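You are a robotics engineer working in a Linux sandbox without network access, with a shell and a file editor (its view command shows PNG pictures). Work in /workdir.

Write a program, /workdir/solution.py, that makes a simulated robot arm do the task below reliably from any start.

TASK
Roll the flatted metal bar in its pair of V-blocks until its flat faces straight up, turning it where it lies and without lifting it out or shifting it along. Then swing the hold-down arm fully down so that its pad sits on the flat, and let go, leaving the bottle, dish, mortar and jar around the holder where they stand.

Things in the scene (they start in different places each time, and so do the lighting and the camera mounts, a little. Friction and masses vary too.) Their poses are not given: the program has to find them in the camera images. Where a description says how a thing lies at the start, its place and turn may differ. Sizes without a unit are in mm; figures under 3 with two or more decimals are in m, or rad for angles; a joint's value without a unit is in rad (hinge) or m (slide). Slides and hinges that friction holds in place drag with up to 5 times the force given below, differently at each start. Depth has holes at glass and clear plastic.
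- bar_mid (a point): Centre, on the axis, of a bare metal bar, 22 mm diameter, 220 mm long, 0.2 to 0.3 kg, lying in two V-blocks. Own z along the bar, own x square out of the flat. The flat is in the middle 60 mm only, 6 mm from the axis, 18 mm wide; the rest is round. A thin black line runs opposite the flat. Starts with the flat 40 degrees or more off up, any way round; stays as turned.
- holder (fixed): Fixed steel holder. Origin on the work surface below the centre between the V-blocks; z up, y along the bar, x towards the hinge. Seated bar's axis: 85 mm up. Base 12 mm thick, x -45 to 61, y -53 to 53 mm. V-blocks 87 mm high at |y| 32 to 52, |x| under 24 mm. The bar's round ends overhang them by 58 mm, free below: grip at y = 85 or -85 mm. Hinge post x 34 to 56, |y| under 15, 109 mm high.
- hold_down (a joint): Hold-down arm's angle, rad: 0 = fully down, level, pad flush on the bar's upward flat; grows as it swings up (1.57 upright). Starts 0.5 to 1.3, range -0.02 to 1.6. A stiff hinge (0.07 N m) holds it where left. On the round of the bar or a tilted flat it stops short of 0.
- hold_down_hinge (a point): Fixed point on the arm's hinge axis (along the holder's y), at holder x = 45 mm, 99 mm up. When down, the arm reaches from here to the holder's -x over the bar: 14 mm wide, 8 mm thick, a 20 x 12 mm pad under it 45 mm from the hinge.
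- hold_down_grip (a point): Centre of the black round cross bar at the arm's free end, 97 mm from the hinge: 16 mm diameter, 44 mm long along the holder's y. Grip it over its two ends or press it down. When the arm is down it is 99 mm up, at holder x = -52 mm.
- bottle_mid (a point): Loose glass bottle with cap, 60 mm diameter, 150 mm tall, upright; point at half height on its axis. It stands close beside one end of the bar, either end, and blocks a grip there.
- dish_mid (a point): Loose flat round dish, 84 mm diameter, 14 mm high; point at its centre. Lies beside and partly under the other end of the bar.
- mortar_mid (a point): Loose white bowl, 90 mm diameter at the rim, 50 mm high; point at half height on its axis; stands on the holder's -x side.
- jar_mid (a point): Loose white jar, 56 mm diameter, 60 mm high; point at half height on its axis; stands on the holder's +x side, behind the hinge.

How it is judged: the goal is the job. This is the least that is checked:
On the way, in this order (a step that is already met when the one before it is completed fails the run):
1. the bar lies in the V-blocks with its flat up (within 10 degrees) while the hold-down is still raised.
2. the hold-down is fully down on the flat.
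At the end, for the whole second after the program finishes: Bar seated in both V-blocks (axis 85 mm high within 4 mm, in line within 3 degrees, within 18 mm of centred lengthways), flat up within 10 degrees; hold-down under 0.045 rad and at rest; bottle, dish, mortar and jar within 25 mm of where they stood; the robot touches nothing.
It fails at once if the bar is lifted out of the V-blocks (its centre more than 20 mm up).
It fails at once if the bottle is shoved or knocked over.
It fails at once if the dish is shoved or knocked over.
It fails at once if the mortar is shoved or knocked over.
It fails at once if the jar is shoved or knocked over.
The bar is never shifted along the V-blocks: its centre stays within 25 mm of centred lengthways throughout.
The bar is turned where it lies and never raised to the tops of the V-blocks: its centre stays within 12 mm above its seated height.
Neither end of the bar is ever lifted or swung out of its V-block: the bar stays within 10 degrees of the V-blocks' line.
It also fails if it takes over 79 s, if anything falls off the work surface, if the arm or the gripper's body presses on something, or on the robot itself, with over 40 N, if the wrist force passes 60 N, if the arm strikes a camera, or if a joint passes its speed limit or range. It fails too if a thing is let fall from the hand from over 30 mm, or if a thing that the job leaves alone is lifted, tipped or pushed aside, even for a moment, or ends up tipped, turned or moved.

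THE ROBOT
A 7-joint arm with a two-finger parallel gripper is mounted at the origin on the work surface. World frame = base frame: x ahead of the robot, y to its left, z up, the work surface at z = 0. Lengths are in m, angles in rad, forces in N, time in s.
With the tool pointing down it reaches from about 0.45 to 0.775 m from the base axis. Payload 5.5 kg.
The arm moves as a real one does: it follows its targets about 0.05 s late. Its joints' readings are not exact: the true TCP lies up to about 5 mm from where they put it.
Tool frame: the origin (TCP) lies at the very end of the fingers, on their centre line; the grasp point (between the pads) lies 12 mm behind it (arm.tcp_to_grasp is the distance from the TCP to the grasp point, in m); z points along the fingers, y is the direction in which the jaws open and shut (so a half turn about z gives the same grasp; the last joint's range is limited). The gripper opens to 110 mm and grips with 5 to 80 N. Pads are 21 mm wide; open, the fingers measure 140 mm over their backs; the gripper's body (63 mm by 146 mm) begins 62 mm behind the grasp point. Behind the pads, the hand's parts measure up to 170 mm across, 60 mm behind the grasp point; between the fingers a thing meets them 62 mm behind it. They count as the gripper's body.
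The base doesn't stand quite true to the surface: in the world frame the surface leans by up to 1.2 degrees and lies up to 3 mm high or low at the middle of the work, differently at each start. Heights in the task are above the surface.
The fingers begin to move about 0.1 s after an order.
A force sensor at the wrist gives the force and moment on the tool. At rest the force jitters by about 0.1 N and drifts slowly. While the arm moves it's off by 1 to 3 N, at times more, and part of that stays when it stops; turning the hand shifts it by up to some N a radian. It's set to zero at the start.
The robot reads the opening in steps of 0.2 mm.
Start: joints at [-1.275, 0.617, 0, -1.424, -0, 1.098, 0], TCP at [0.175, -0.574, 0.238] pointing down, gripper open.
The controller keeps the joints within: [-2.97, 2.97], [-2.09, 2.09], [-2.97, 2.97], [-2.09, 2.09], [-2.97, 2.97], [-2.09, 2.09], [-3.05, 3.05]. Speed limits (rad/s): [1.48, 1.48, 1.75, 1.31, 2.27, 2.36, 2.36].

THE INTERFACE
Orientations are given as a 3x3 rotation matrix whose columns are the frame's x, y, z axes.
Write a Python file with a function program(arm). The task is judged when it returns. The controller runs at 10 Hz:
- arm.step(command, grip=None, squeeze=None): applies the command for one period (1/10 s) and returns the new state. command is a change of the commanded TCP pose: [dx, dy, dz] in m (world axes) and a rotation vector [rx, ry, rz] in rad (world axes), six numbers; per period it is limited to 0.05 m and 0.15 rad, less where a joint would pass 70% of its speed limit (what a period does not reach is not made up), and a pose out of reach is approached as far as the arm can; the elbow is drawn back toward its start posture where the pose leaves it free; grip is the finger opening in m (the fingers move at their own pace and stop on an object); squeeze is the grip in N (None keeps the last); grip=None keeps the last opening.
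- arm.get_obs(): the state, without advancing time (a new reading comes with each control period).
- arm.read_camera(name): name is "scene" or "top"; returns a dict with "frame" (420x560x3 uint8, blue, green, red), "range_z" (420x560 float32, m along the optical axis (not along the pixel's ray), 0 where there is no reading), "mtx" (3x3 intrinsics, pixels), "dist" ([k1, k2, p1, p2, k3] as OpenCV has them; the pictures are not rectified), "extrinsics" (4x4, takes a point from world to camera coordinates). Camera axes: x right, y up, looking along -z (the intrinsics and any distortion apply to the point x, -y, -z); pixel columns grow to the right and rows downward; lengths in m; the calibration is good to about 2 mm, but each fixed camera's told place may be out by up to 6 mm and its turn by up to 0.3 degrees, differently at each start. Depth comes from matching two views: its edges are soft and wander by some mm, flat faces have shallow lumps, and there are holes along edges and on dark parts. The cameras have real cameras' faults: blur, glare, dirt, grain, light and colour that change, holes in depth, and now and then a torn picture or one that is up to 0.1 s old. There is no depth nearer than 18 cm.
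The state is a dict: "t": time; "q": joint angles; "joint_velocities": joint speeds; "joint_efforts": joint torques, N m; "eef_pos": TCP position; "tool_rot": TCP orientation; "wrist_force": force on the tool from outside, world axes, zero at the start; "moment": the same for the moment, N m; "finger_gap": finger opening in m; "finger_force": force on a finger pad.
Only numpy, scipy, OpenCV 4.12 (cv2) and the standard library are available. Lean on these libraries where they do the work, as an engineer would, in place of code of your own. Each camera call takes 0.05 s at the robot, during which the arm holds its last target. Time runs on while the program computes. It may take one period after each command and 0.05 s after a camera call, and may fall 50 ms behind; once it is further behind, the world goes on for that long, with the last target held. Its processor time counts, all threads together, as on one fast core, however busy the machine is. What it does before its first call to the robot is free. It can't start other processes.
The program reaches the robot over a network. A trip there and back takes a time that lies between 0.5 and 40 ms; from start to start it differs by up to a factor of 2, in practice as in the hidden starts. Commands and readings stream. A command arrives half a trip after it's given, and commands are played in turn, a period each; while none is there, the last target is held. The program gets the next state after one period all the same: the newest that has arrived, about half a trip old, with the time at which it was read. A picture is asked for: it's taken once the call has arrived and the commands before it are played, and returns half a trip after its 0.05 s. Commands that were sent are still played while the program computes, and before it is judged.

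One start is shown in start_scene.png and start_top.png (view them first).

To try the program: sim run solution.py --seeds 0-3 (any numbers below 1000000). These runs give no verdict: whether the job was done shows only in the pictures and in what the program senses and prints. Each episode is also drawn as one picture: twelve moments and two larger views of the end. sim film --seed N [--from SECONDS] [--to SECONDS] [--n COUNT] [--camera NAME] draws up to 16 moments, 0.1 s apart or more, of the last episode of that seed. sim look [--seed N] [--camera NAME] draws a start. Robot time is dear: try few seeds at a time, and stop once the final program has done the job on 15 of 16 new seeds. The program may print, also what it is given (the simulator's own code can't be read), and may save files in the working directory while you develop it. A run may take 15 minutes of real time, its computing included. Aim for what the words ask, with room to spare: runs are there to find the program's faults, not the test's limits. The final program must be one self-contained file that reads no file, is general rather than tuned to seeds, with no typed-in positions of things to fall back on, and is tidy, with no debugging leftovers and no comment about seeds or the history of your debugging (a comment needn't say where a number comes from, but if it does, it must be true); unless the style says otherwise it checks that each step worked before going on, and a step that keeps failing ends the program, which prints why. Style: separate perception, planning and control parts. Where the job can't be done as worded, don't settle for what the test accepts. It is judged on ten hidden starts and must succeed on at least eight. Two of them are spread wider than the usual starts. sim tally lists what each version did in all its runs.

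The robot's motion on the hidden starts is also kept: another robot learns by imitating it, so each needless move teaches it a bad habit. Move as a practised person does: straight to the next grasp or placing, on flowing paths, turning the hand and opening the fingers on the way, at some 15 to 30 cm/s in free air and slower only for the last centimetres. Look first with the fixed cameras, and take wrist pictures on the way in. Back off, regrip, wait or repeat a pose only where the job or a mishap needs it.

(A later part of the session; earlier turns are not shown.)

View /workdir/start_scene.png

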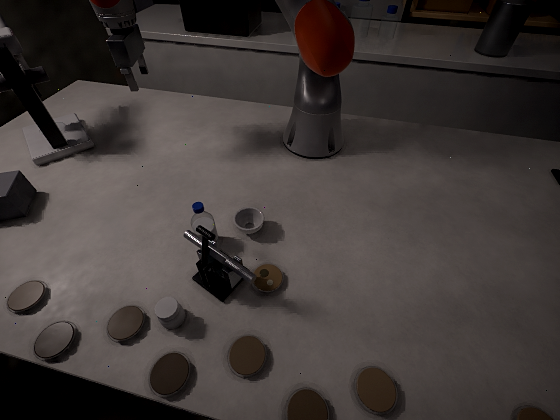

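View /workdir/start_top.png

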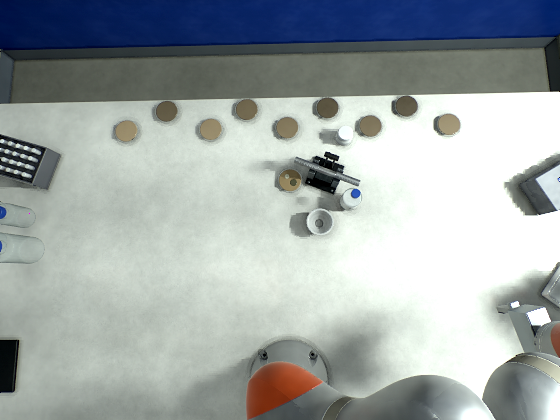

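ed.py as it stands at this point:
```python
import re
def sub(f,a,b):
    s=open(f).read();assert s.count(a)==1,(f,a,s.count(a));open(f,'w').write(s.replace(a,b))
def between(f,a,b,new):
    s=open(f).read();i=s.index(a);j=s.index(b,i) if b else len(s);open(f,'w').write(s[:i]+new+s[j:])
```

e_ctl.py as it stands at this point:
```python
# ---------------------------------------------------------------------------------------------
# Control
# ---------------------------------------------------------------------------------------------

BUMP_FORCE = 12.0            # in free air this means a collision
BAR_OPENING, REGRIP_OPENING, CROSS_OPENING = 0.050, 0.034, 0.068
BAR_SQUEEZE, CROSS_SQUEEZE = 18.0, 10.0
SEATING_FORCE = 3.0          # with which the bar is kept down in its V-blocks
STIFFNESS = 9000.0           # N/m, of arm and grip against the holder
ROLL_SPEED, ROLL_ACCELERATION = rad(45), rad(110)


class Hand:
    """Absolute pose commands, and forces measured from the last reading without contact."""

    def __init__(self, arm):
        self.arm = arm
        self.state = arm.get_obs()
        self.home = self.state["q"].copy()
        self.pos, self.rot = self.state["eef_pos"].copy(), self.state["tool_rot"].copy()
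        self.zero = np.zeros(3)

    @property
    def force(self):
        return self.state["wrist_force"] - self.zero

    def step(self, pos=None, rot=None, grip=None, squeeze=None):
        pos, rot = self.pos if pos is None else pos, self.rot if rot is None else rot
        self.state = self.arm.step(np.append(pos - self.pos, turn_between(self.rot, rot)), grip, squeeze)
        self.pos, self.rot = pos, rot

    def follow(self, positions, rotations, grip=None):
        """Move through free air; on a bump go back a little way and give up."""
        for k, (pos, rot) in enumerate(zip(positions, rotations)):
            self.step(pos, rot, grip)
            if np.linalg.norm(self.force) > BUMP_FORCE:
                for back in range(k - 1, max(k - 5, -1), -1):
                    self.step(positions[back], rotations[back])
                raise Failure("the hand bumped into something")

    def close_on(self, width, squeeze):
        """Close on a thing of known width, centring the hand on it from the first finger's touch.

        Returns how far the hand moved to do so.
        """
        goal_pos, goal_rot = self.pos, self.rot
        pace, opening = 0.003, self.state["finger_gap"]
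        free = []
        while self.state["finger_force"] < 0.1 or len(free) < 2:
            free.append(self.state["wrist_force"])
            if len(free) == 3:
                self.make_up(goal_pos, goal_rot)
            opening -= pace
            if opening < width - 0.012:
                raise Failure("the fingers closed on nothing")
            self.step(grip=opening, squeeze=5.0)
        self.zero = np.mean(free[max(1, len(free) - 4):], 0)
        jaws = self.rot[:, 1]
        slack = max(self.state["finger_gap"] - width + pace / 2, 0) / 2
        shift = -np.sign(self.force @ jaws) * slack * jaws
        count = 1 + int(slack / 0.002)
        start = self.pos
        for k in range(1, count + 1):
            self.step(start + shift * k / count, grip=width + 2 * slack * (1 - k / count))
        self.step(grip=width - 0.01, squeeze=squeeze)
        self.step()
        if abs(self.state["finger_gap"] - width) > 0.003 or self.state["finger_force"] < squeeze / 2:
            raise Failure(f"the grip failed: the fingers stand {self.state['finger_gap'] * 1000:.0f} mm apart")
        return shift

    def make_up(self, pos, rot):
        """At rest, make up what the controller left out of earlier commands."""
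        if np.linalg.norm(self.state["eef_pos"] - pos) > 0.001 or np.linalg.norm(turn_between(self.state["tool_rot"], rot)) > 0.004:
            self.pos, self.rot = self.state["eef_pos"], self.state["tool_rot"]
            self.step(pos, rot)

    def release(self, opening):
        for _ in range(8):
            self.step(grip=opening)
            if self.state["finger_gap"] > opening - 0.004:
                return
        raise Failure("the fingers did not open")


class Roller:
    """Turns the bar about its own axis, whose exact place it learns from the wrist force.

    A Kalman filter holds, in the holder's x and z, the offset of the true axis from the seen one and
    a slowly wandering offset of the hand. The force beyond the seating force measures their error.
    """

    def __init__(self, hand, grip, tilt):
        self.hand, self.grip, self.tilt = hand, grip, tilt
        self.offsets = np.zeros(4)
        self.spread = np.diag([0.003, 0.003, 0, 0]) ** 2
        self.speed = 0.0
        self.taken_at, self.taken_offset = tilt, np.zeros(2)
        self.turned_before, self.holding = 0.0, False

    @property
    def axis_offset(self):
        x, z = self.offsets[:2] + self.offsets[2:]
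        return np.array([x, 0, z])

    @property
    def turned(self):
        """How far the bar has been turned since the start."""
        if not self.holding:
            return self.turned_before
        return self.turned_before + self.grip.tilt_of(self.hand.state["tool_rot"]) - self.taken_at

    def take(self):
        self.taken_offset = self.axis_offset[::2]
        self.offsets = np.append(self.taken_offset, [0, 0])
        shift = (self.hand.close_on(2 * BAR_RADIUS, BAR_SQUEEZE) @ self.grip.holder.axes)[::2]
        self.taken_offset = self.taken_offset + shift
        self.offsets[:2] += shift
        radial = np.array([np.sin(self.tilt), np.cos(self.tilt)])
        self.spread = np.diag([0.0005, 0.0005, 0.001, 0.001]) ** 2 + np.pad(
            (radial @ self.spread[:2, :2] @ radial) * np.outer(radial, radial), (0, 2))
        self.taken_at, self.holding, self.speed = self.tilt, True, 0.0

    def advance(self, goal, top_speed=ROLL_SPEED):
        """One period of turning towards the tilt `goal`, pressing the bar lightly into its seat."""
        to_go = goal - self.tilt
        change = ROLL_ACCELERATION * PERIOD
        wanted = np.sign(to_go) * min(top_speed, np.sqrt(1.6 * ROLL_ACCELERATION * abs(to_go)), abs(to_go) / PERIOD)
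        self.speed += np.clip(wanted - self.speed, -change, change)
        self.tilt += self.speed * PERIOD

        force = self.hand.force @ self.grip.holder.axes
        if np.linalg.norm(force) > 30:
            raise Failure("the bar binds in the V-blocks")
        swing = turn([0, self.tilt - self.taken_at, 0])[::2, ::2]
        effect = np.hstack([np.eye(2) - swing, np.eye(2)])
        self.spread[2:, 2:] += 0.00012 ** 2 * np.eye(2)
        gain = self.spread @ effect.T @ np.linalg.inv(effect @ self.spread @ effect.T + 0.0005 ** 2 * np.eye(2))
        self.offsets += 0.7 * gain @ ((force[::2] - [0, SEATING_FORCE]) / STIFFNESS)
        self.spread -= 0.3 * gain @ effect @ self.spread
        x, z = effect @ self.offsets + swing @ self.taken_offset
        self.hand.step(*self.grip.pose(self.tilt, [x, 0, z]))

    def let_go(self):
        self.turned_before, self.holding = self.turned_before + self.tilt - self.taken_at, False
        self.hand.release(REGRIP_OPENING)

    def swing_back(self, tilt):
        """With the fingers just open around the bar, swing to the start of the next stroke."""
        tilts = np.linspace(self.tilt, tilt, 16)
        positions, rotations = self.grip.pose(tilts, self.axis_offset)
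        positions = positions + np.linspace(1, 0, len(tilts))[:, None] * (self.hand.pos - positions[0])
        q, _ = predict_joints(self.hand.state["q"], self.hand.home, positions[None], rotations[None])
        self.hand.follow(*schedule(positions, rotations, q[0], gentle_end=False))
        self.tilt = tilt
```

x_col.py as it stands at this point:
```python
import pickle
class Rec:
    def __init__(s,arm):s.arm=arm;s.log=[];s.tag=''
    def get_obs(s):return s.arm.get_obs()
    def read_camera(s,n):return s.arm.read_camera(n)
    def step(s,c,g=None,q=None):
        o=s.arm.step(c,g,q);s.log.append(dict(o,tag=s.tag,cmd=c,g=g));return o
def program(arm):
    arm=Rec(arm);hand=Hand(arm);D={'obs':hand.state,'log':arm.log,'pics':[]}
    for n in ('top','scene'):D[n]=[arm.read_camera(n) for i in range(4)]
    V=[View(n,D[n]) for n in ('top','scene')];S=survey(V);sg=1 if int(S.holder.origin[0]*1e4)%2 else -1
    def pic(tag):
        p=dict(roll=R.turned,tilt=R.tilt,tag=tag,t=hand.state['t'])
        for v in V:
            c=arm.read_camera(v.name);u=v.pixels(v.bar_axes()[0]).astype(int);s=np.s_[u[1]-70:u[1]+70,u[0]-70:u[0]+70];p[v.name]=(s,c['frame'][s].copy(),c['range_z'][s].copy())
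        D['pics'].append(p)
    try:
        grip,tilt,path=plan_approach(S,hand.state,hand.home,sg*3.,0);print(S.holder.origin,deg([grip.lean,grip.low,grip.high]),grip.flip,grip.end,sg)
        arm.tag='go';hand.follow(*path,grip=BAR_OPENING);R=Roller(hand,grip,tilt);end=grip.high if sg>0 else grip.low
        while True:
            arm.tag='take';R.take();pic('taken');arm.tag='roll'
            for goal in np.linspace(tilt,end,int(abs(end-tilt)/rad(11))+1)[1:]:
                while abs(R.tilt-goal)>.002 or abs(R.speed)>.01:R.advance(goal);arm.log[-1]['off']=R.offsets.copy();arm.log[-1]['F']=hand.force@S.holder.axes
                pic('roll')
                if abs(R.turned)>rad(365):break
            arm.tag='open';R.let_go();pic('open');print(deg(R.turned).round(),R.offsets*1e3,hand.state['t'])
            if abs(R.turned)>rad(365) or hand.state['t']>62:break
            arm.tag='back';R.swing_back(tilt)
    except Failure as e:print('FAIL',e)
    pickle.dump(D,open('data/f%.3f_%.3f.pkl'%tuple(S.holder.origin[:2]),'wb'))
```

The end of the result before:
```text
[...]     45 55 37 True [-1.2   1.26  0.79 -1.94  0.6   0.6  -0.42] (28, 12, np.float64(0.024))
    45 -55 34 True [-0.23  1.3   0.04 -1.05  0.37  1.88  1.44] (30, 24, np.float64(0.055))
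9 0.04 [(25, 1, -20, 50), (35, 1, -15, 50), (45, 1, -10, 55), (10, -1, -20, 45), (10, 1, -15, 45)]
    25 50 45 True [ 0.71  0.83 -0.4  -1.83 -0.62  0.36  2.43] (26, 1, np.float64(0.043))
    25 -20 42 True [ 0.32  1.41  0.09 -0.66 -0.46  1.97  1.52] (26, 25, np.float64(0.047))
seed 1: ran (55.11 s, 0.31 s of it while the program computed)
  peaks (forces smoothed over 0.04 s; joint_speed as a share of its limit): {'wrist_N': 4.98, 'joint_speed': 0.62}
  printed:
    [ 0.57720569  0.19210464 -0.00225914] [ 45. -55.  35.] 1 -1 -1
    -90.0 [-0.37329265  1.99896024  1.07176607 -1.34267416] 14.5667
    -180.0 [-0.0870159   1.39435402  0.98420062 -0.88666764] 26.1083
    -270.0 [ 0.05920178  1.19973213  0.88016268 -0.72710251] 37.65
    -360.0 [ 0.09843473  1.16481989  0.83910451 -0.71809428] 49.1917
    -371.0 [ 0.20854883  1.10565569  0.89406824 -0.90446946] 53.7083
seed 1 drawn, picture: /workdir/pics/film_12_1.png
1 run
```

```bash
cd /workdir; cat > lg.py <<'E'
import pickle,numpy as np,sys
np.set_printoptions(precision=2,suppress=True,linewidth=200)
D=pickle.load(open(sys.argv[1],'rb'));a,b,st=map(int,sys.argv[2:5])
for o in D['log'][a:b:st]:print('%.2f'%o['t'],o['tag'],o['q'],o['wrist_force'],o.get('F',''),o.get('off',np.zeros(1))*1e3,'%.4f %.1f'%(o['finger_gap'],o['finger_force']))
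E
python3 lg.py data/f0.577_0.192.pkl 30 160 1
```

View /workdir/pics/film_12_1.png

```text
3.83 go [-0.19  1.22  0.25 -0.62  0.35  1.91  1.3 ] [ 0.86 -0.1  -0.58]  [0.] 0.0500 0.0
3.92 go [-0.16  1.28  0.26 -0.56  0.35  1.92  1.33] [-0.22  0.1  -1.42]  [0.] 0.0500 0.0
4.03 go [-0.14  1.33  0.26 -0.51  0.36  1.93  1.35] [-0.41  0.36 -0.85]  [0.] 0.0500 0.0
4.12 go [-0.12  1.38  0.26 -0.48  0.36  1.94  1.38] [ 0.25 -0.12 -0.61]  [0.] 0.0500 0.0
4.22 go [-0.1   1.42  0.26 -0.45  0.36  1.95  1.4 ] [ 0.53 -0.12 -1.24]  [0.] 0.0500 0.0
4.33 go [-0.09  1.45  0.25 -0.43  0.35  1.95  1.41] [ 0.4   0.03 -0.69]  [0.] 0.0500 0.0
4.42 go [-0.09  1.47  0.25 -0.42  0.35  1.96  1.43] [ 0.17 -0.48 -0.26]  [0.] 0.0500 0.0
4.53 go [-0.08  1.49  0.25 -0.42  0.34  1.96  1.44] [ 1.04  0.3  -0.42]  [0.] 0.0500 0.0
4.62 go [-0.08  1.5   0.25 -0.42  0.34  1.97  1.45] [ 0.7  -0.13 -0.64]  [0.] 0.0500 0.0
4.72 go [-0.08  1.51  0.24 -0.42  0.34  1.98  1.46] [ 0.22 -0.12 -0.5 ]  [0.] 0.0500 0.0
4.83 go [-0.08  1.52  0.24 -0.42  0.33  1.98  1.47] [ 0.21  0.16 -0.89]  [0.] 0.0500 0.0
4.92 go [-0.08  1.53  0.24 -0.42  0.33  1.99  1.47] [-0.09 -0.01 -0.88]  [0.] 0.0500 0.0
5.03 take [-0.08  1.53  0.24 -0.42  0.33  1.99  1.47] [-0.01 -0.19 -0.72]  [0.] 0.0500 0.0
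5.12 take [-0.08  1.53  0.25 -0.42  0.33  1.99  1.48] [ 0.18 -0.15 -0.41]  [0.] 0.0474 0.0
5.22 take [-0.08  1.53  0.25 -0.42  0.33  1.99  1.48] [ 0.07 -0.17 -0.51]  [0.] 0.0444 0.0
5.33 take [-0.08  1.53  0.25 -0.42  0.33  1.99  1.48] [ 0.08 -0.21 -0.4 ]  [0.] 0.0413 0.0
5.42 take [-0.08  1.53  0.25 -0.42  0.33  1.99  1.48] [ 0.14 -0.13 -0.62]  [0.] 0.0385 0.0
5.53 take [-0.08  1.53  0.25 -0.42  0.32  1.99  1.48] [ 0.22 -0.19 -0.53]  [0.] 0.0354 0.0
5.62 take [-0.08  1.53  0.25 -0.42  0.32  1.99  1.48] [ 0.15 -0.08 -0.52]  [0.] 0.0324 0.0
5.72 take [-0.08  1.53  0.25 -0.42  0.32  1.99  1.48] [ 0.08 -0.1  -0.46]  [0.] 0.0295 0.0
5.83 take [-0.08  1.53  0.25 -0.42  0.32  1.99  1.48] [ 0.2  -0.31 -0.38]  [0.] 0.0264 0.0
5.92 take [-0.08  1.53  0.26 -0.42  0.32  1.99  1.48] [ 0.88  0.24 -1.03]  [0.] 0.0234 0.4
6.03 take [-0.08  1.53  0.26 -0.42  0.32  1.98  1.48] [ 3.33  1.33 -0.54]  [0.] 0.0220 5.0
6.12 take [-0.08  1.52  0.26 -0.43  0.32  1.98  1.48] [ 3.48  1.16 -0.36]  [0.] 0.0220 4.6
6.22 take [-0.08  1.52  0.26 -0.43  0.32  1.98  1.48] [3.21 0.91 0.45]  [0.] 0.0217 18.0
6.43 roll [-0.08  1.51  0.26 -0.45  0.32  1.97  1.47] [3.05 1.71 0.98] [3.37 0.61 1.49] [-1.17  0.87  0.2  -0.13] 0.0217 18.0
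6.53 roll [-0.09  1.49  0.26 -0.49  0.31  1.93  1.44] [2.58 1.4  0.15] [2.83 0.5  0.66] [-1.09  0.98  0.39 -0.21] 0.0217 18.0
6.63 roll [-0.11  1.45  0.27 -0.56  0.31  1.86  1.39] [ 2.44  0.95 -0.19] [2.54 0.13 0.32] [-0.94  1.19  0.53 -0.33] 0.0217 18.0
6.73 roll [-0.12  1.41  0.27 -0.63  0.31  1.8   1.35] [ 1.33  0.04 -0.51] [ 1.15 -0.26 -0.02] [-0.74  1.47  0.63 -0.45] 0.0217 18.0
6.83 roll [-0.13  1.39  0.28 -0.68  0.31  1.75  1.31] [ 1.89  0.76 -0.44] [1.96 0.18 0.05] [-0.58  1.68  0.65 -0.58] 0.0217 18.0
6.93 roll [-0.14  1.38  0.28 -0.71  0.31  1.73  1.29] [2.01 0.77 0.18] [2.06 0.15 0.68] [-0.39  1.94  0.7  -0.69] 0.0217 18.0
7.03 roll [-0.14  1.38  0.28 -0.71  0.31  1.73  1.29] [2.67 0.87 0.58] [ 2.7  -0.02  1.09] [-0.24  2.15  0.76 -0.77] 0.0217 18.0
7.13 roll [-0.14  1.38  0.28 -0.7   0.31  1.73  1.3 ] [2.93 1.   1.14] [ 2.99 -0.    1.65] [-0.09  2.36  0.84 -0.83] 0.0217 18.0
7.23 roll [-0.14  1.38  0.28 -0.7   0.31  1.74  1.3 ] [2.58 0.67 0.91] [ 2.53 -0.16  1.42] [ 0.03  2.54  0.93 -0.86] 0.0217 18.0
7.43 roll [-0.14  1.38  0.28 -0.71  0.31  1.72  1.29] [2.25 0.86 1.13] [2.3  0.14 1.64] [ 0.17  2.73  0.99 -0.9 ] 0.0216 18.0
7.53 roll [-0.15  1.36  0.28 -0.74  0.31  1.69  1.27] [1.38 0.69 0.61] [1.44 0.32 1.1 ] [ 0.32  2.96  1.02 -0.93] 0.0216 18.0
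7.63 roll [-0.16  1.33  0.29 -0.79  0.32  1.64  1.22] [0.79 0.46 0.64] [0.81 0.34 1.12] [ 0.48  3.16  1.02 -0.96] 0.0216 18.0
7.73 roll [-0.18  1.31  0.3  -0.85  0.32  1.58  1.18] [ 0.21 -0.1   0.95] [0.05 0.06 1.42] [ 0.6   3.31  1.01 -1.  ] 0.0216 18.0
7.83 roll [-0.19  1.29  0.31 -0.89  0.32  1.54  1.14] [-0.05 -0.01  0.85] [-0.15  0.25  1.31] [ 0.65  3.36  1.   -1.04] 0.0216 18.0
7.93 roll [-0.2   1.28  0.31 -0.91  0.33  1.52  1.13] [ 0.4  -0.34  0.97] [ 0.13 -0.24  1.44] [ 0.69  3.4   0.98 -1.08] 0.0216 18.0
8.03 roll [-0.2   1.28  0.31 -0.91  0.33  1.51  1.12] [0.65 0.2  1.2 ] [0.57 0.16 1.67] [ 0.73  3.45  0.97 -1.12] 0.0216 18.0
8.13 roll [-0.2   1.28  0.31 -0.9   0.33  1.52  1.13] [ 1.1  -0.38  1.63] [ 0.75 -0.54  2.12] [ 0.79  3.51  0.96 -1.15] 0.0216 18.0
8.23 roll [-0.2   1.28  0.31 -0.9   0.33  1.52  1.13] [ 1.02 -0.54  1.95] [ 0.61 -0.65  2.44] [ 0.84  3.58  0.97 -1.16] 0.0216 18.0
8.44 roll [-0.2   1.28  0.31 -0.91  0.33  1.51  1.12] [-0.51 -0.6   2.69] [-0.84 -0.1   3.15] [ 0.87  3.63  0.97 -1.17] 0.0216 18.0
8.54 roll [-0.21  1.26  0.32 -0.94  0.33  1.48  1.09] [-1.69 -0.48  3.18] [-1.88  0.48  3.62] [ 0.83  3.57  0.97 -1.18] 0.0216 18.0
8.64 roll [-0.22  1.24  0.33 -0.98  0.34  1.43  1.05] [-2.75 -0.96  3.84] [-3.05  0.47  4.26] [ 0.72  3.41  0.98 -1.19] 0.0216 18.0
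8.74 roll [-0.24  1.22  0.34 -1.03  0.35  1.38  1.  ] [-1.49 -0.84  2.27] [-1.83  0.06  2.71] [ 0.53  3.15  1.01 -1.2 ] 0.0216 18.0
8.84 roll [-0.26  1.21  0.35 -1.06  0.36  1.34  0.97] [-0.58 -0.72  1.97] [-0.93 -0.19  2.43] [ 0.44  3.    1.02 -1.23] 0.0216 18.0
8.94 roll [-0.27  1.2   0.35 -1.08  0.36  1.32  0.95] [-0.59 -0.64  1.98] [-0.91 -0.11  2.44] [ 0.4   2.94  1.03 -1.26] 0.0216 18.0
9.04 roll [-0.27  1.2   0.35 -1.08  0.36  1.32  0.94] [0.12 0.02 1.97] [-0.    0.22  2.44] [ 0.37  2.89  1.03 -1.28] 0.0216 18.0
9.14 roll [-0.26  1.2   0.35 -1.07  0.36  1.33  0.95] [-0.25 -1.09  2.87] [-0.79 -0.64  3.34] [ 0.38  2.89  1.03 -1.29] 0.0216 18.0
9.24 roll [-0.26  1.21  0.35 -1.07  0.36  1.33  0.95] [-0.22 -0.39  3.14] [-0.49 -0.01  3.6 ] [ 0.35  2.85  1.03 -1.29] 0.0216 18.0
9.44 roll [-0.27  1.2   0.35 -1.08  0.37  1.32  0.94] [-1.01 -0.93  3.51] [-1.44 -0.19  3.96] [ 0.32  2.82  1.03 -1.28] 0.0216 18.0
9.54 roll [-0.28  1.19  0.36 -1.1   0.37  1.29  0.91] [-1.29 -0.46  3.39] [-1.5   0.35  3.83] [ 0.26  2.75  1.03 -1.27] 0.0216 18.0
9.64 roll [-0.3   1.18  0.37 -1.14  0.38  1.25  0.86] [-1.9  -0.95  3.38] [-2.25  0.14  3.82] [ 0.2   2.66  1.04 -1.27] 0.0216 18.0
9.74 roll [-0.32  1.17  0.39 -1.18  0.4   1.2   0.81] [-0.62 -0.41  2.92] [-0.87  0.13  3.38] [ 0.1   2.54  1.07 -1.28] 0.0216 18.0
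9.84 roll [-0.33  1.16  0.4  -1.21  0.41  1.17  0.77] [-0.07 -0.32  2.2 ] [-0.31 -0.01  2.67] [ 0.06  2.49  1.08 -1.28] 0.0216 18.0
9.94 roll [-0.34  1.16  0.41 -1.22  0.41  1.15  0.75] [-0.08 -0.28  1.86] [-0.3   0.02  2.33] [ 0.05  2.47  1.08 -1.29] 0.0216 18.0
10.04 roll [-0.34  1.16  0.41 -1.22  0.42  1.15  0.75] [ 0.46 -0.21  2.09] [ 0.22 -0.13  2.56] [ 0.05  2.45  1.08 -1.31] 0.0216 18.0
10.14 roll [-0.34  1.16  0.4  -1.22  0.42  1.15  0.75] [-0.25 -1.31  2.73] [-0.87 -0.85  3.2 ] [ 0.05  2.46  1.08 -1.32] 0.0216 18.0
10.24 roll [-0.34  1.16  0.4  -1.22  0.42  1.16  0.75] [-0.   -0.38  3.05] [-0.29 -0.09  3.51] [ 0.03  2.43  1.08 -1.32] 0.0216 18.0
10.45 roll [-0.34  1.16  0.4  -1.22  0.42  1.15  0.74] [-0.82 -0.82  3.31] [-1.21 -0.17  3.77] [ 0.02  2.42  1.08 -1.31] 0.0216 18.0
10.55 roll [-0.35  1.15  0.41 -1.24  0.43  1.12  0.71] [-1.21 -0.85  2.8 ] [-1.58 -0.05  3.25] [-0.01  2.38  1.08 -1.3 ] 0.0216 18.0
10.65 roll [-0.38  1.15  0.43 -1.27  0.44  1.08  0.66] [-1.55 -0.79  3.11] [-1.87  0.14  3.56] [-0.06  2.32  1.09 -1.31] 0.0216 18.0
10.75 roll [-0.4   1.14  0.45 -1.3   0.46  1.04  0.6 ] [-0.5  -0.07  2.44] [-0.61  0.38  2.9 ] [-0.12  2.25  1.1  -1.31] 0.0216 18.0
10.85 roll [-0.42  1.14  0.47 -1.33  0.47  1.01  0.55] [-0.14  0.27  2.54] [-0.15  0.56  3.  ] [-0.14  2.23  1.11 -1.32] 0.0216 18.0
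10.95 roll [-0.43  1.14  0.48 -1.34  0.48  1.    0.53] [ 0.24 -0.04  2.54] [0.08 0.12 3.01] [-0.14  2.22  1.11 -1.32] 0.0216 18.0
11.05 roll [-0.43  1.14  0.48 -1.34  0.48  1.    0.52] [0.31 0.22 2.23] [0.25 0.33 2.71] [-0.14  2.22  1.11 -1.32] 0.0216 18.0
11.15 roll [-0.43  1.14  0.47 -1.34  0.48  1.    0.53] [-0.26 -0.96  2.2 ] [-0.73 -0.53  2.67] [-0.13  2.23  1.11 -1.33] 0.0216 18.0
11.25 roll [-0.42  1.14  0.47 -1.34  0.48  1.    0.53] [-0.04 -0.32  2.88] [-0.29 -0.02  3.35] [-0.15  2.21  1.11 -1.34] 0.0216 18.0
11.45 roll [-0.43  1.14  0.47 -1.34  0.49  1.    0.52] [-0.96 -1.14  2.64] [-1.46 -0.42  3.09] [-0.15  2.2   1.11 -1.33] 0.0216 18.0
11.55 roll [-0.44  1.14  0.49 -1.36  0.5   0.97  0.48] [-1.26 -0.77  3.08] [-1.6   0.04  3.53] [-0.18  2.17  1.11 -1.34] 0.0216 18.0
11.65 roll [-0.47  1.14  0.51 -1.38  0.51  0.94  0.42] [-1.36 -0.85  2.93] [-1.72  0.01  3.38] [-0.22  2.13  1.11 -1.33] 0.0216 18.0
11.75 roll [-0.5   1.15  0.53 -1.41  0.53  0.91  0.36] [-0.24 -0.14  2.92] [-0.41  0.23  3.38] [-0.26  2.08  1.12 -1.34] 0.0216 18.0
11.85 roll [-0.52  1.16  0.55 -1.43  0.54  0.88  0.31] [ 0.09 -0.12  2.93] [-0.09  0.11  3.39] [-0.27  2.08  1.11 -1.33] 0.0216 18.0
11.95 roll [-0.53  1.16  0.56 -1.44  0.55  0.87  0.28] [ 0.34 -0.23  2.54] [ 0.1  -0.09  3.02] [-0.27  2.08  1.11 -1.33] 0.0216 18.0
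12.05 roll [-0.53  1.16  0.56 -1.44  0.55  0.87  0.28] [0.77 0.3  2.23] [0.7  0.22 2.71] [-0.27  2.09  1.11 -1.33] 0.0216 18.0
12.15 roll [-0.53  1.16  0.56 -1.43  0.55  0.87  0.28] [-0.2  -0.82  1.97] [-0.63 -0.43  2.43] [-0.26  2.1   1.11 -1.33] 0.0216 18.0
12.25 roll [-0.52  1.16  0.55 -1.43  0.55  0.88  0.29] [ 0.16 -0.28  2.6 ] [-0.09 -0.07  3.07] [-0.27  2.08  1.12 -1.34] 0.0216 18.0
12.46 roll [-0.53  1.16  0.56 -1.44  0.56  0.87  0.27] [-1.18 -0.97  2.59] [-1.59 -0.17  3.04] [-0.27  2.08  1.12 -1.34] 0.0216 18.0
12.56 roll [-0.54  1.17  0.57 -1.45  0.57  0.85  0.23] [-0.95 -0.69  2.75] [-1.27 -0.01  3.21] [-0.3   2.05  1.11 -1.35] 0.0216 18.0
12.66 roll [-0.57  1.18  0.6  -1.47  0.58  0.83  0.17] [-1.04 -0.49  3.18] [-1.29  0.22  3.63] [-0.32  2.03  1.11 -1.35] 0.0216 18.0
12.76 roll [-0.6   1.19  0.63 -1.49  0.6   0.8   0.1 ] [-0.46 -0.05  3.46] [-0.58  0.4   3.92] [-0.34  2.01  1.1  -1.35] 0.0216 18.0
12.86 roll [-0.62  1.21  0.65 -1.5   0.61  0.78  0.05] [0.37 0.22 2.56] [0.3  0.31 3.04] [-0.35  2.02  1.08 -1.33] 0.0216 18.0
12.96 roll [-0.64  1.22  0.66 -1.51  0.61  0.77  0.02] [0.52 0.1  2.61] [0.39 0.14 3.09] [-0.35  2.02  1.08 -1.33] 0.0216 18.0
13.06 roll [-0.64  1.22  0.66 -1.51  0.62  0.77  0.02] [0.69 0.51 2.47] [0.71 0.45 2.95] [-0.34  2.03  1.08 -1.33] 0.0216 18.0
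13.16 roll [-0.63  1.21  0.65 -1.5   0.62  0.78  0.02] [-0.3  -0.57  2.02] [-0.62 -0.16  2.48] [-0.33  2.04  1.09 -1.32] 0.0216 18.0
13.26 roll [-0.63  1.21  0.65 -1.5   0.62  0.78  0.02] [-0.06 -0.26  2.25] [-0.28  0.03  2.72] [-0.34  2.03  1.09 -1.34] 0.0216 18.0
13.46 roll [-0.63  1.21  0.65 -1.51  0.63  0.78  0.01] [-0.92 -0.88  2.08] [-1.31 -0.2   2.54] [-0.34  2.02  1.09 -1.34] 0.0216 18.0
13.56 roll [-0.65  1.23  0.67 -1.51  0.63  0.76 -0.03] [-0.91 -0.58  2.46] [-1.19  0.08  2.92] [-0.36  2.    1.09 -1.36] 0.0216 18.0
13.66 roll [-0.68  1.25  0.69 -1.53  0.64  0.75 -0.09] [-0.37 -0.28  2.39] [-0.57  0.14  2.85] [-0.38  1.98  1.09 -1.37] 0.0216 18.0
13.76 roll [-0.7   1.27  0.72 -1.54  0.65  0.73 -0.16] [0.13 0.02 2.86] [-0.    0.22  3.33] [-0.39  1.97  1.09 -1.37] 0.0216 18.0
13.86 roll [-0.72  1.29  0.74 -1.54  0.66  0.72 -0.21] [0.43 0.07 2.56] [0.3  0.15 3.04] [-0.39  1.98  1.08 -1.36] 0.0216 18.0
13.96 roll [-0.73  1.31  0.75 -1.55  0.67  0.72 -0.24] [0.02 0.02 2.98] [-0.1   0.27  3.45] [-0.38  1.98  1.08 -1.36] 0.0216 18.0
14.06 roll [-0.73  1.3   0.75 -1.55  0.67  0.72 -0.25] [0.74 0.5  2.98] [0.74 0.42 3.46] [-0.38  1.99  1.07 -1.35] 0.0216 18.0
14.16 roll [-0.73  1.3   0.74 -1.55  0.68  0.72 -0.24] [ 0.02 -0.02  2.58] [-0.12  0.23  3.04] [-0.37  2.    1.07 -1.34] 0.0216 18.0
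14.26 roll [-0.73  1.3   0.74 -1.55  0.68  0.72 -0.24] [-0.18 -0.43  2.31] [-0.46 -0.07  2.77] [-0.37  2.    1.07 -1.34] 0.0216 18.0
14.47 open [-0.72  1.3   0.74 -1.55  0.68  0.72 -0.25] [-0.13  0.01  2.2 ]  [0.] 0.0216 18.0
14.57 open [-0.72  1.29  0.74 -1.55  0.69  0.72 -0.25] [-0.09 -0.07 -0.3 ]  [0.] 0.0321 0.0
14.77 back [-0.72  1.29  0.73 -1.55  0.69  0.73 -0.23] [ 0.12  0.   -0.65]  [0.] 0.0340 0.0
14.87 back [-0.69  1.27  0.7  -1.54  0.69  0.74 -0.19] [-0.22 -0.26 -0.51]  [0.] 0.0340 0.0
14.97 back [-0.66  1.23  0.66 -1.53  0.68  0.76 -0.11] [-0.24 -0.37 -0.7 ]  [0.] 0.0340 0.0
15.07 back [-0.61  1.2   0.61 -1.5   0.67  0.8  -0.  ] [-0.11 -0.2  -0.72]  [0.] 0.0340 0.0
15.17 back [-0.55  1.16  0.55 -1.47  0.65  0.84  0.12] [-0.09 -0.22 -0.98]  [0.] 0.0340 0.0
15.27 back [-0.49  1.14  0.5  -1.43  0.62  0.9   0.24] [-0.11  0.39 -0.73]  [0.] 0.0340 0.0
15.37 back [-0.43  1.12  0.44 -1.39  0.6   0.96  0.36] [ 0.45 -0.65 -0.57]  [0.] 0.0340 0.0
15.47 back [-0.38  1.12  0.39 -1.34  0.57  1.02  0.48] [ 0.05 -0.39 -0.69]  [0.] 0.0340 0.0
15.57 back [-0.33  1.13  0.35 -1.28  0.54  1.1   0.59] [ 0.03 -0.03 -0.83]  [0.] 0.0340 0.0
15.67 back [-0.29  1.14  0.31 -1.22  0.51  1.17  0.69] [-0.04  0.01 -0.91]  [0.] 0.0340 0.0
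15.77 back [-0.25  1.16  0.28 -1.16  0.48  1.25  0.79] [ 0.42  0.32 -1.19]  [0.] 0.0340 0.0
15.87 back [-0.22  1.18  0.25 -1.09  0.46  1.33  0.88] [ 0.1  -0.44 -0.48]  [0.] 0.0340 0.0
15.97 back [-0.19  1.21  0.23 -1.02  0.44  1.41  0.96] [ 0.23 -0.26 -0.16]  [0.] 0.0340 0.0
16.07 back [-0.17  1.24  0.22 -0.95  0.43  1.48  1.04] [ 0.02 -0.31 -0.98]  [0.] 0.0340 0.0
16.17 back [-0.15  1.28  0.21 -0.89  0.41  1.56  1.1 ] [ 0.22  0.45 -0.35]  [0.] 0.0340 0.0
16.27 back [-0.13  1.31  0.2  -0.82  0.4   1.62  1.17] [ 0.33  0.46 -0.67]  [0.] 0.0340 0.0
16.37 back [-0.12  1.34  0.19 -0.75  0.4   1.69  1.22] [ 0.18 -0.09 -0.6 ]  [0.] 0.0340 0.0
16.47 back [-0.11  1.38  0.19 -0.69  0.39  1.76  1.28] [ 0.29  0.06 -0.92]  [0.] 0.0340 0.0
16.57 back [-0.09  1.42  0.18 -0.62  0.39  1.82  1.33] [ 0.04  0.01 -0.74]  [0.] 0.0340 0.0
16.67 back [-0.08  1.45  0.18 -0.55  0.38  1.88  1.37] [ 0.28 -0.19 -0.61]  [0.] 0.0340 0.0
16.77 back [-0.08  1.48  0.19 -0.49  0.38  1.93  1.41] [ 0.24 -0.07 -0.64]  [0.] 0.0340 0.0
16.87 back [-0.07  1.51  0.19 -0.45  0.38  1.96  1.44] [ 0.32  0.04 -0.89]  [0.] 0.0340 0.0
16.97 back [-0.07  1.52  0.19 -0.42  0.38  1.99  1.46] [ 0.12 -0.17 -0.53]  [0.] 0.0340 0.0
17.07 take [-0.07  1.53  0.2  -0.41  0.37  1.99  1.47] [-0.03 -0.2  -0.86]  [0.] 0.0340 0.0
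17.17 take [-0.07  1.53  0.2  -0.41  0.37  1.99  1.47] [-0.02 -0.25 -0.59]  [0.] 0.0315 0.0
17.27 take [-0.07  1.53  0.2  -0.41  0.37  1.99  1.47] [ 0.09 -0.06 -0.65]  [0.] 0.0284 0.0
17.37 take [-0.07  1.53  0.21 -0.41  0.37  1.99  1.47] [ 0.19 -0.15 -0.67]  [0.] 0.0254 0.0
17.47 take [-0.07  1.53  0.21 -0.41  0.36  1.99  1.47] [ 1.08  0.4  -0.74]  [0.] 0.0225 0.5
17.57 take [-0.07  1.53  0.21 -0.42  0.36  1.99  1.47] [ 3.06  1.42 -0.38]  [0.] 0.0219 5.0
17.67 take [-0.07  1.53  0.22 -0.42  0.36  1.99  1.47] [ 2.85  1.12 -0.36]  [0.] 0.0220 3.5
17.77 take [-0.07  1.53  0.22 -0.42  0.35  1.99  1.47] [2.7  0.84 0.39]  [0.] 0.0217 18.0
```

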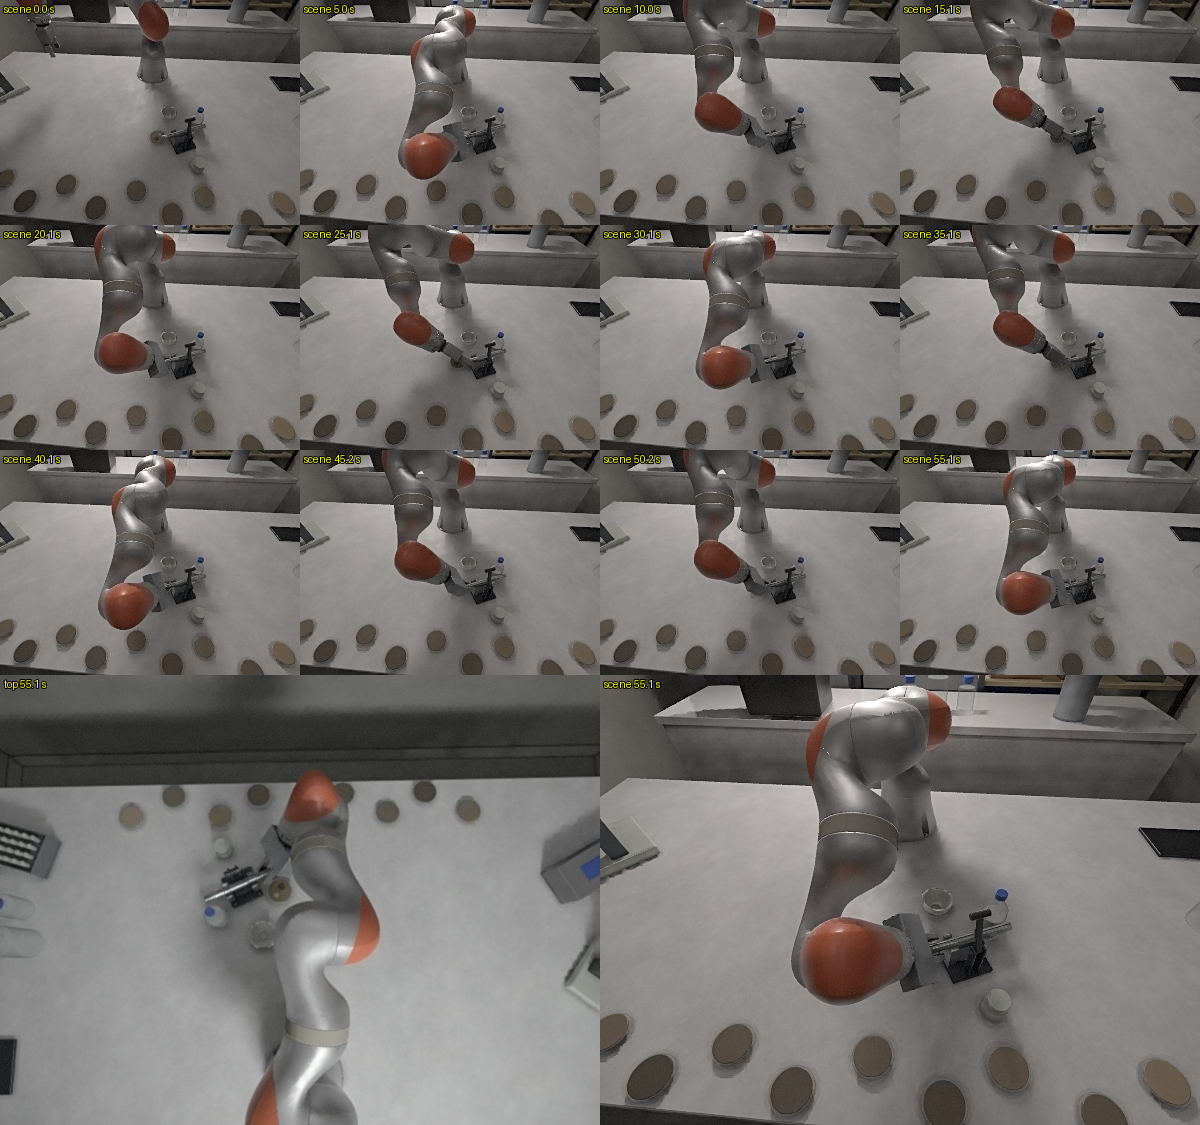

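```bash
cd /workdir; python3 - <<'E'
from ed import *
sub('e_ctl.py','shift = -np.sign','shift = np.sign')
sub('e_ctl.py','STIFFNESS = 9000.0','STIFFNESS = 6000.0')
sub('e_ctl.py','''        wanted = np.sign(to_go) * min(top_speed, np.sqrt(1.6 * ROLL_ACCELERATION * abs(to_go)), abs(to_go) / PERIOD)
''','''        braking = np.sqrt(0.2 * change ** 2 + 1.6 * ROLL_ACCELERATION * abs(to_go)) - 0.45 * change
        wanted = np.sign(to_go) * min(top_speed, braking, abs(to_go) / PERIOD)
''')
sub('x_col.py','abs(R.tilt-goal)>.002 or abs(R.speed)>.01','abs(R.tilt-goal)>.002')
sub('x_col.py',"                pic('roll')","                R.advance(goal);pic('roll')")
E
cat a_head.py b_perc.py d_plan.py e_ctl.py x_col.py > col.py; sim run col.py --seeds 2-2;  sim run col.py --seeds 5-7; ls data
```

```text
seed 2: ran (49.33 s, 0.28 s of it while the program computed)
  peaks (forces smoothed over 0.04 s; joint_speed as a share of its limit): {'wrist_N': 4.91, 'joint_speed': 0.62}
  printed:
    [ 0.57181583  0.03407897 -0.00163154] [ 25. -55.  35.] -1 1 -1
    -90.0 [-3.32254583  0.25418853  0.30076431 -0.78623845] 13.325
    -180.0 [-3.42142357e+00  3.21390983e-03  6.53355676e-01 -7.89999068e-01] 23.4583
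    -270.0 [-3.41125504 -0.06408801  0.65795551 -0.73328245] 33.4917
    -360.0 [-3.38951814 -0.08097539  0.69758797 -0.70694208] 43.5167
    -371.0 [-3.47232588 -0.19085642  0.35730701 -0.75357691] 47.925
seed 2 drawn, picture: /workdir/pics/film_13_2.png
1 run
seed 5: ran (49.82 s, 0.3 s of it while the program computed)
  peaks (forces smoothed over 0.04 s; joint_speed as a share of its limit): {'wrist_N': 5.25, 'joint_speed': 0.64}
  printed:
    [ 0.58030206  0.0653108  -0.00127476] [ 25. -55.  35.] -1 1 1
    90.0 [-0.83606425 -1.19095208  0.05408222  0.16329703] 13.4583
    180.0 [-0.36946243 -0.17261417 -0.26570103 -0.51605483] 23.6083
    270.0 [-0.17205971  0.08892543 -0.39861271 -0.72306835] 33.7583
    360.0 [-0.12761418  0.13863822 -0.46488854 -0.80302217] 43.9
    371.0 [-0.06294737  0.17927766 -0.39981904 -0.64154613] 48.4167
seed 6: ran (45.0 s, 0.31 s of it while the program computed)
  peaks (forces smoothed over 0.04 s; joint_speed as a share of its limit): {'wrist_N': 5.89, 'joint_speed': 0.55}
  printed:
    [0.53344077 0.04693252 0.00081476] [ 25. -55.  40.] -1 1 -1
    -95.0 [-0.59079659  0.37781878  0.18588016 -0.30635615] 13.6667
    -190.0 [ 0.10624089 -0.27956223 -0.36731286  0.39019265] 23.9083
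    -285.0 [-0.80259699  0.55911081  0.39466125 -0.48721389] 34.1583
    -368.0 [ 0.05713586 -0.34119192 -0.38826581  0.28564898] 43.6
seed 7: ran (47.67 s, 0.3 s of it while the program computed)
  peaks (forces smoothed over 0.04 s; joint_speed as a share of its limit): {'wrist_N': 4.34, 'joint_speed': 0.45}
  printed:
    [0.44470672 0.02964681 0.00093956] [45. -5. 55.] 1 -1 1
    60.0 [ 0.68542466 -0.62627519 -0.35838286 -0.57744863] 9.6333
    120.0 [ 0.89437648 -0.71809927 -0.82897621 -0.60249667] 16.3583
    180.0 [ 0.93104892 -0.77642776 -0.95535622 -0.63833764] 22.9833
    240.0 [ 0.84654971 -0.84959341 -0.99100903 -0.63248017] 29.6083
    300.0 [ 0.72879442 -0.87582019 -0.97032919 -0.62615142] 36.2333
    360.0 [ 0.63448251 -0.89965441 -0.87079654 -0.60361535] 42.8583
    372.0 [ 0.74848025 -1.3666048  -0.45622146 -0.65338306] 46.2667
seed 5 drawn, picture: /workdir/pics/film_16_5.png
seed 6 drawn, picture: /workdir/pics/film_16_6.png
seed 7 drawn, picture: /workdir/pics/film_16_7.png
3 run
c0.pkl
c1.pkl
c2.pkl
c3.pkl
c4.pkl
c5.pkl
c6.pkl
c7.pkl
c8.pkl
c9.pkl
f0.445_0.030.pkl
f0.533_0.047.pkl
f0.572_0.034.pkl
f0.577_0.192.pkl
f0.580_0.065.pkl
r3.pkl
```

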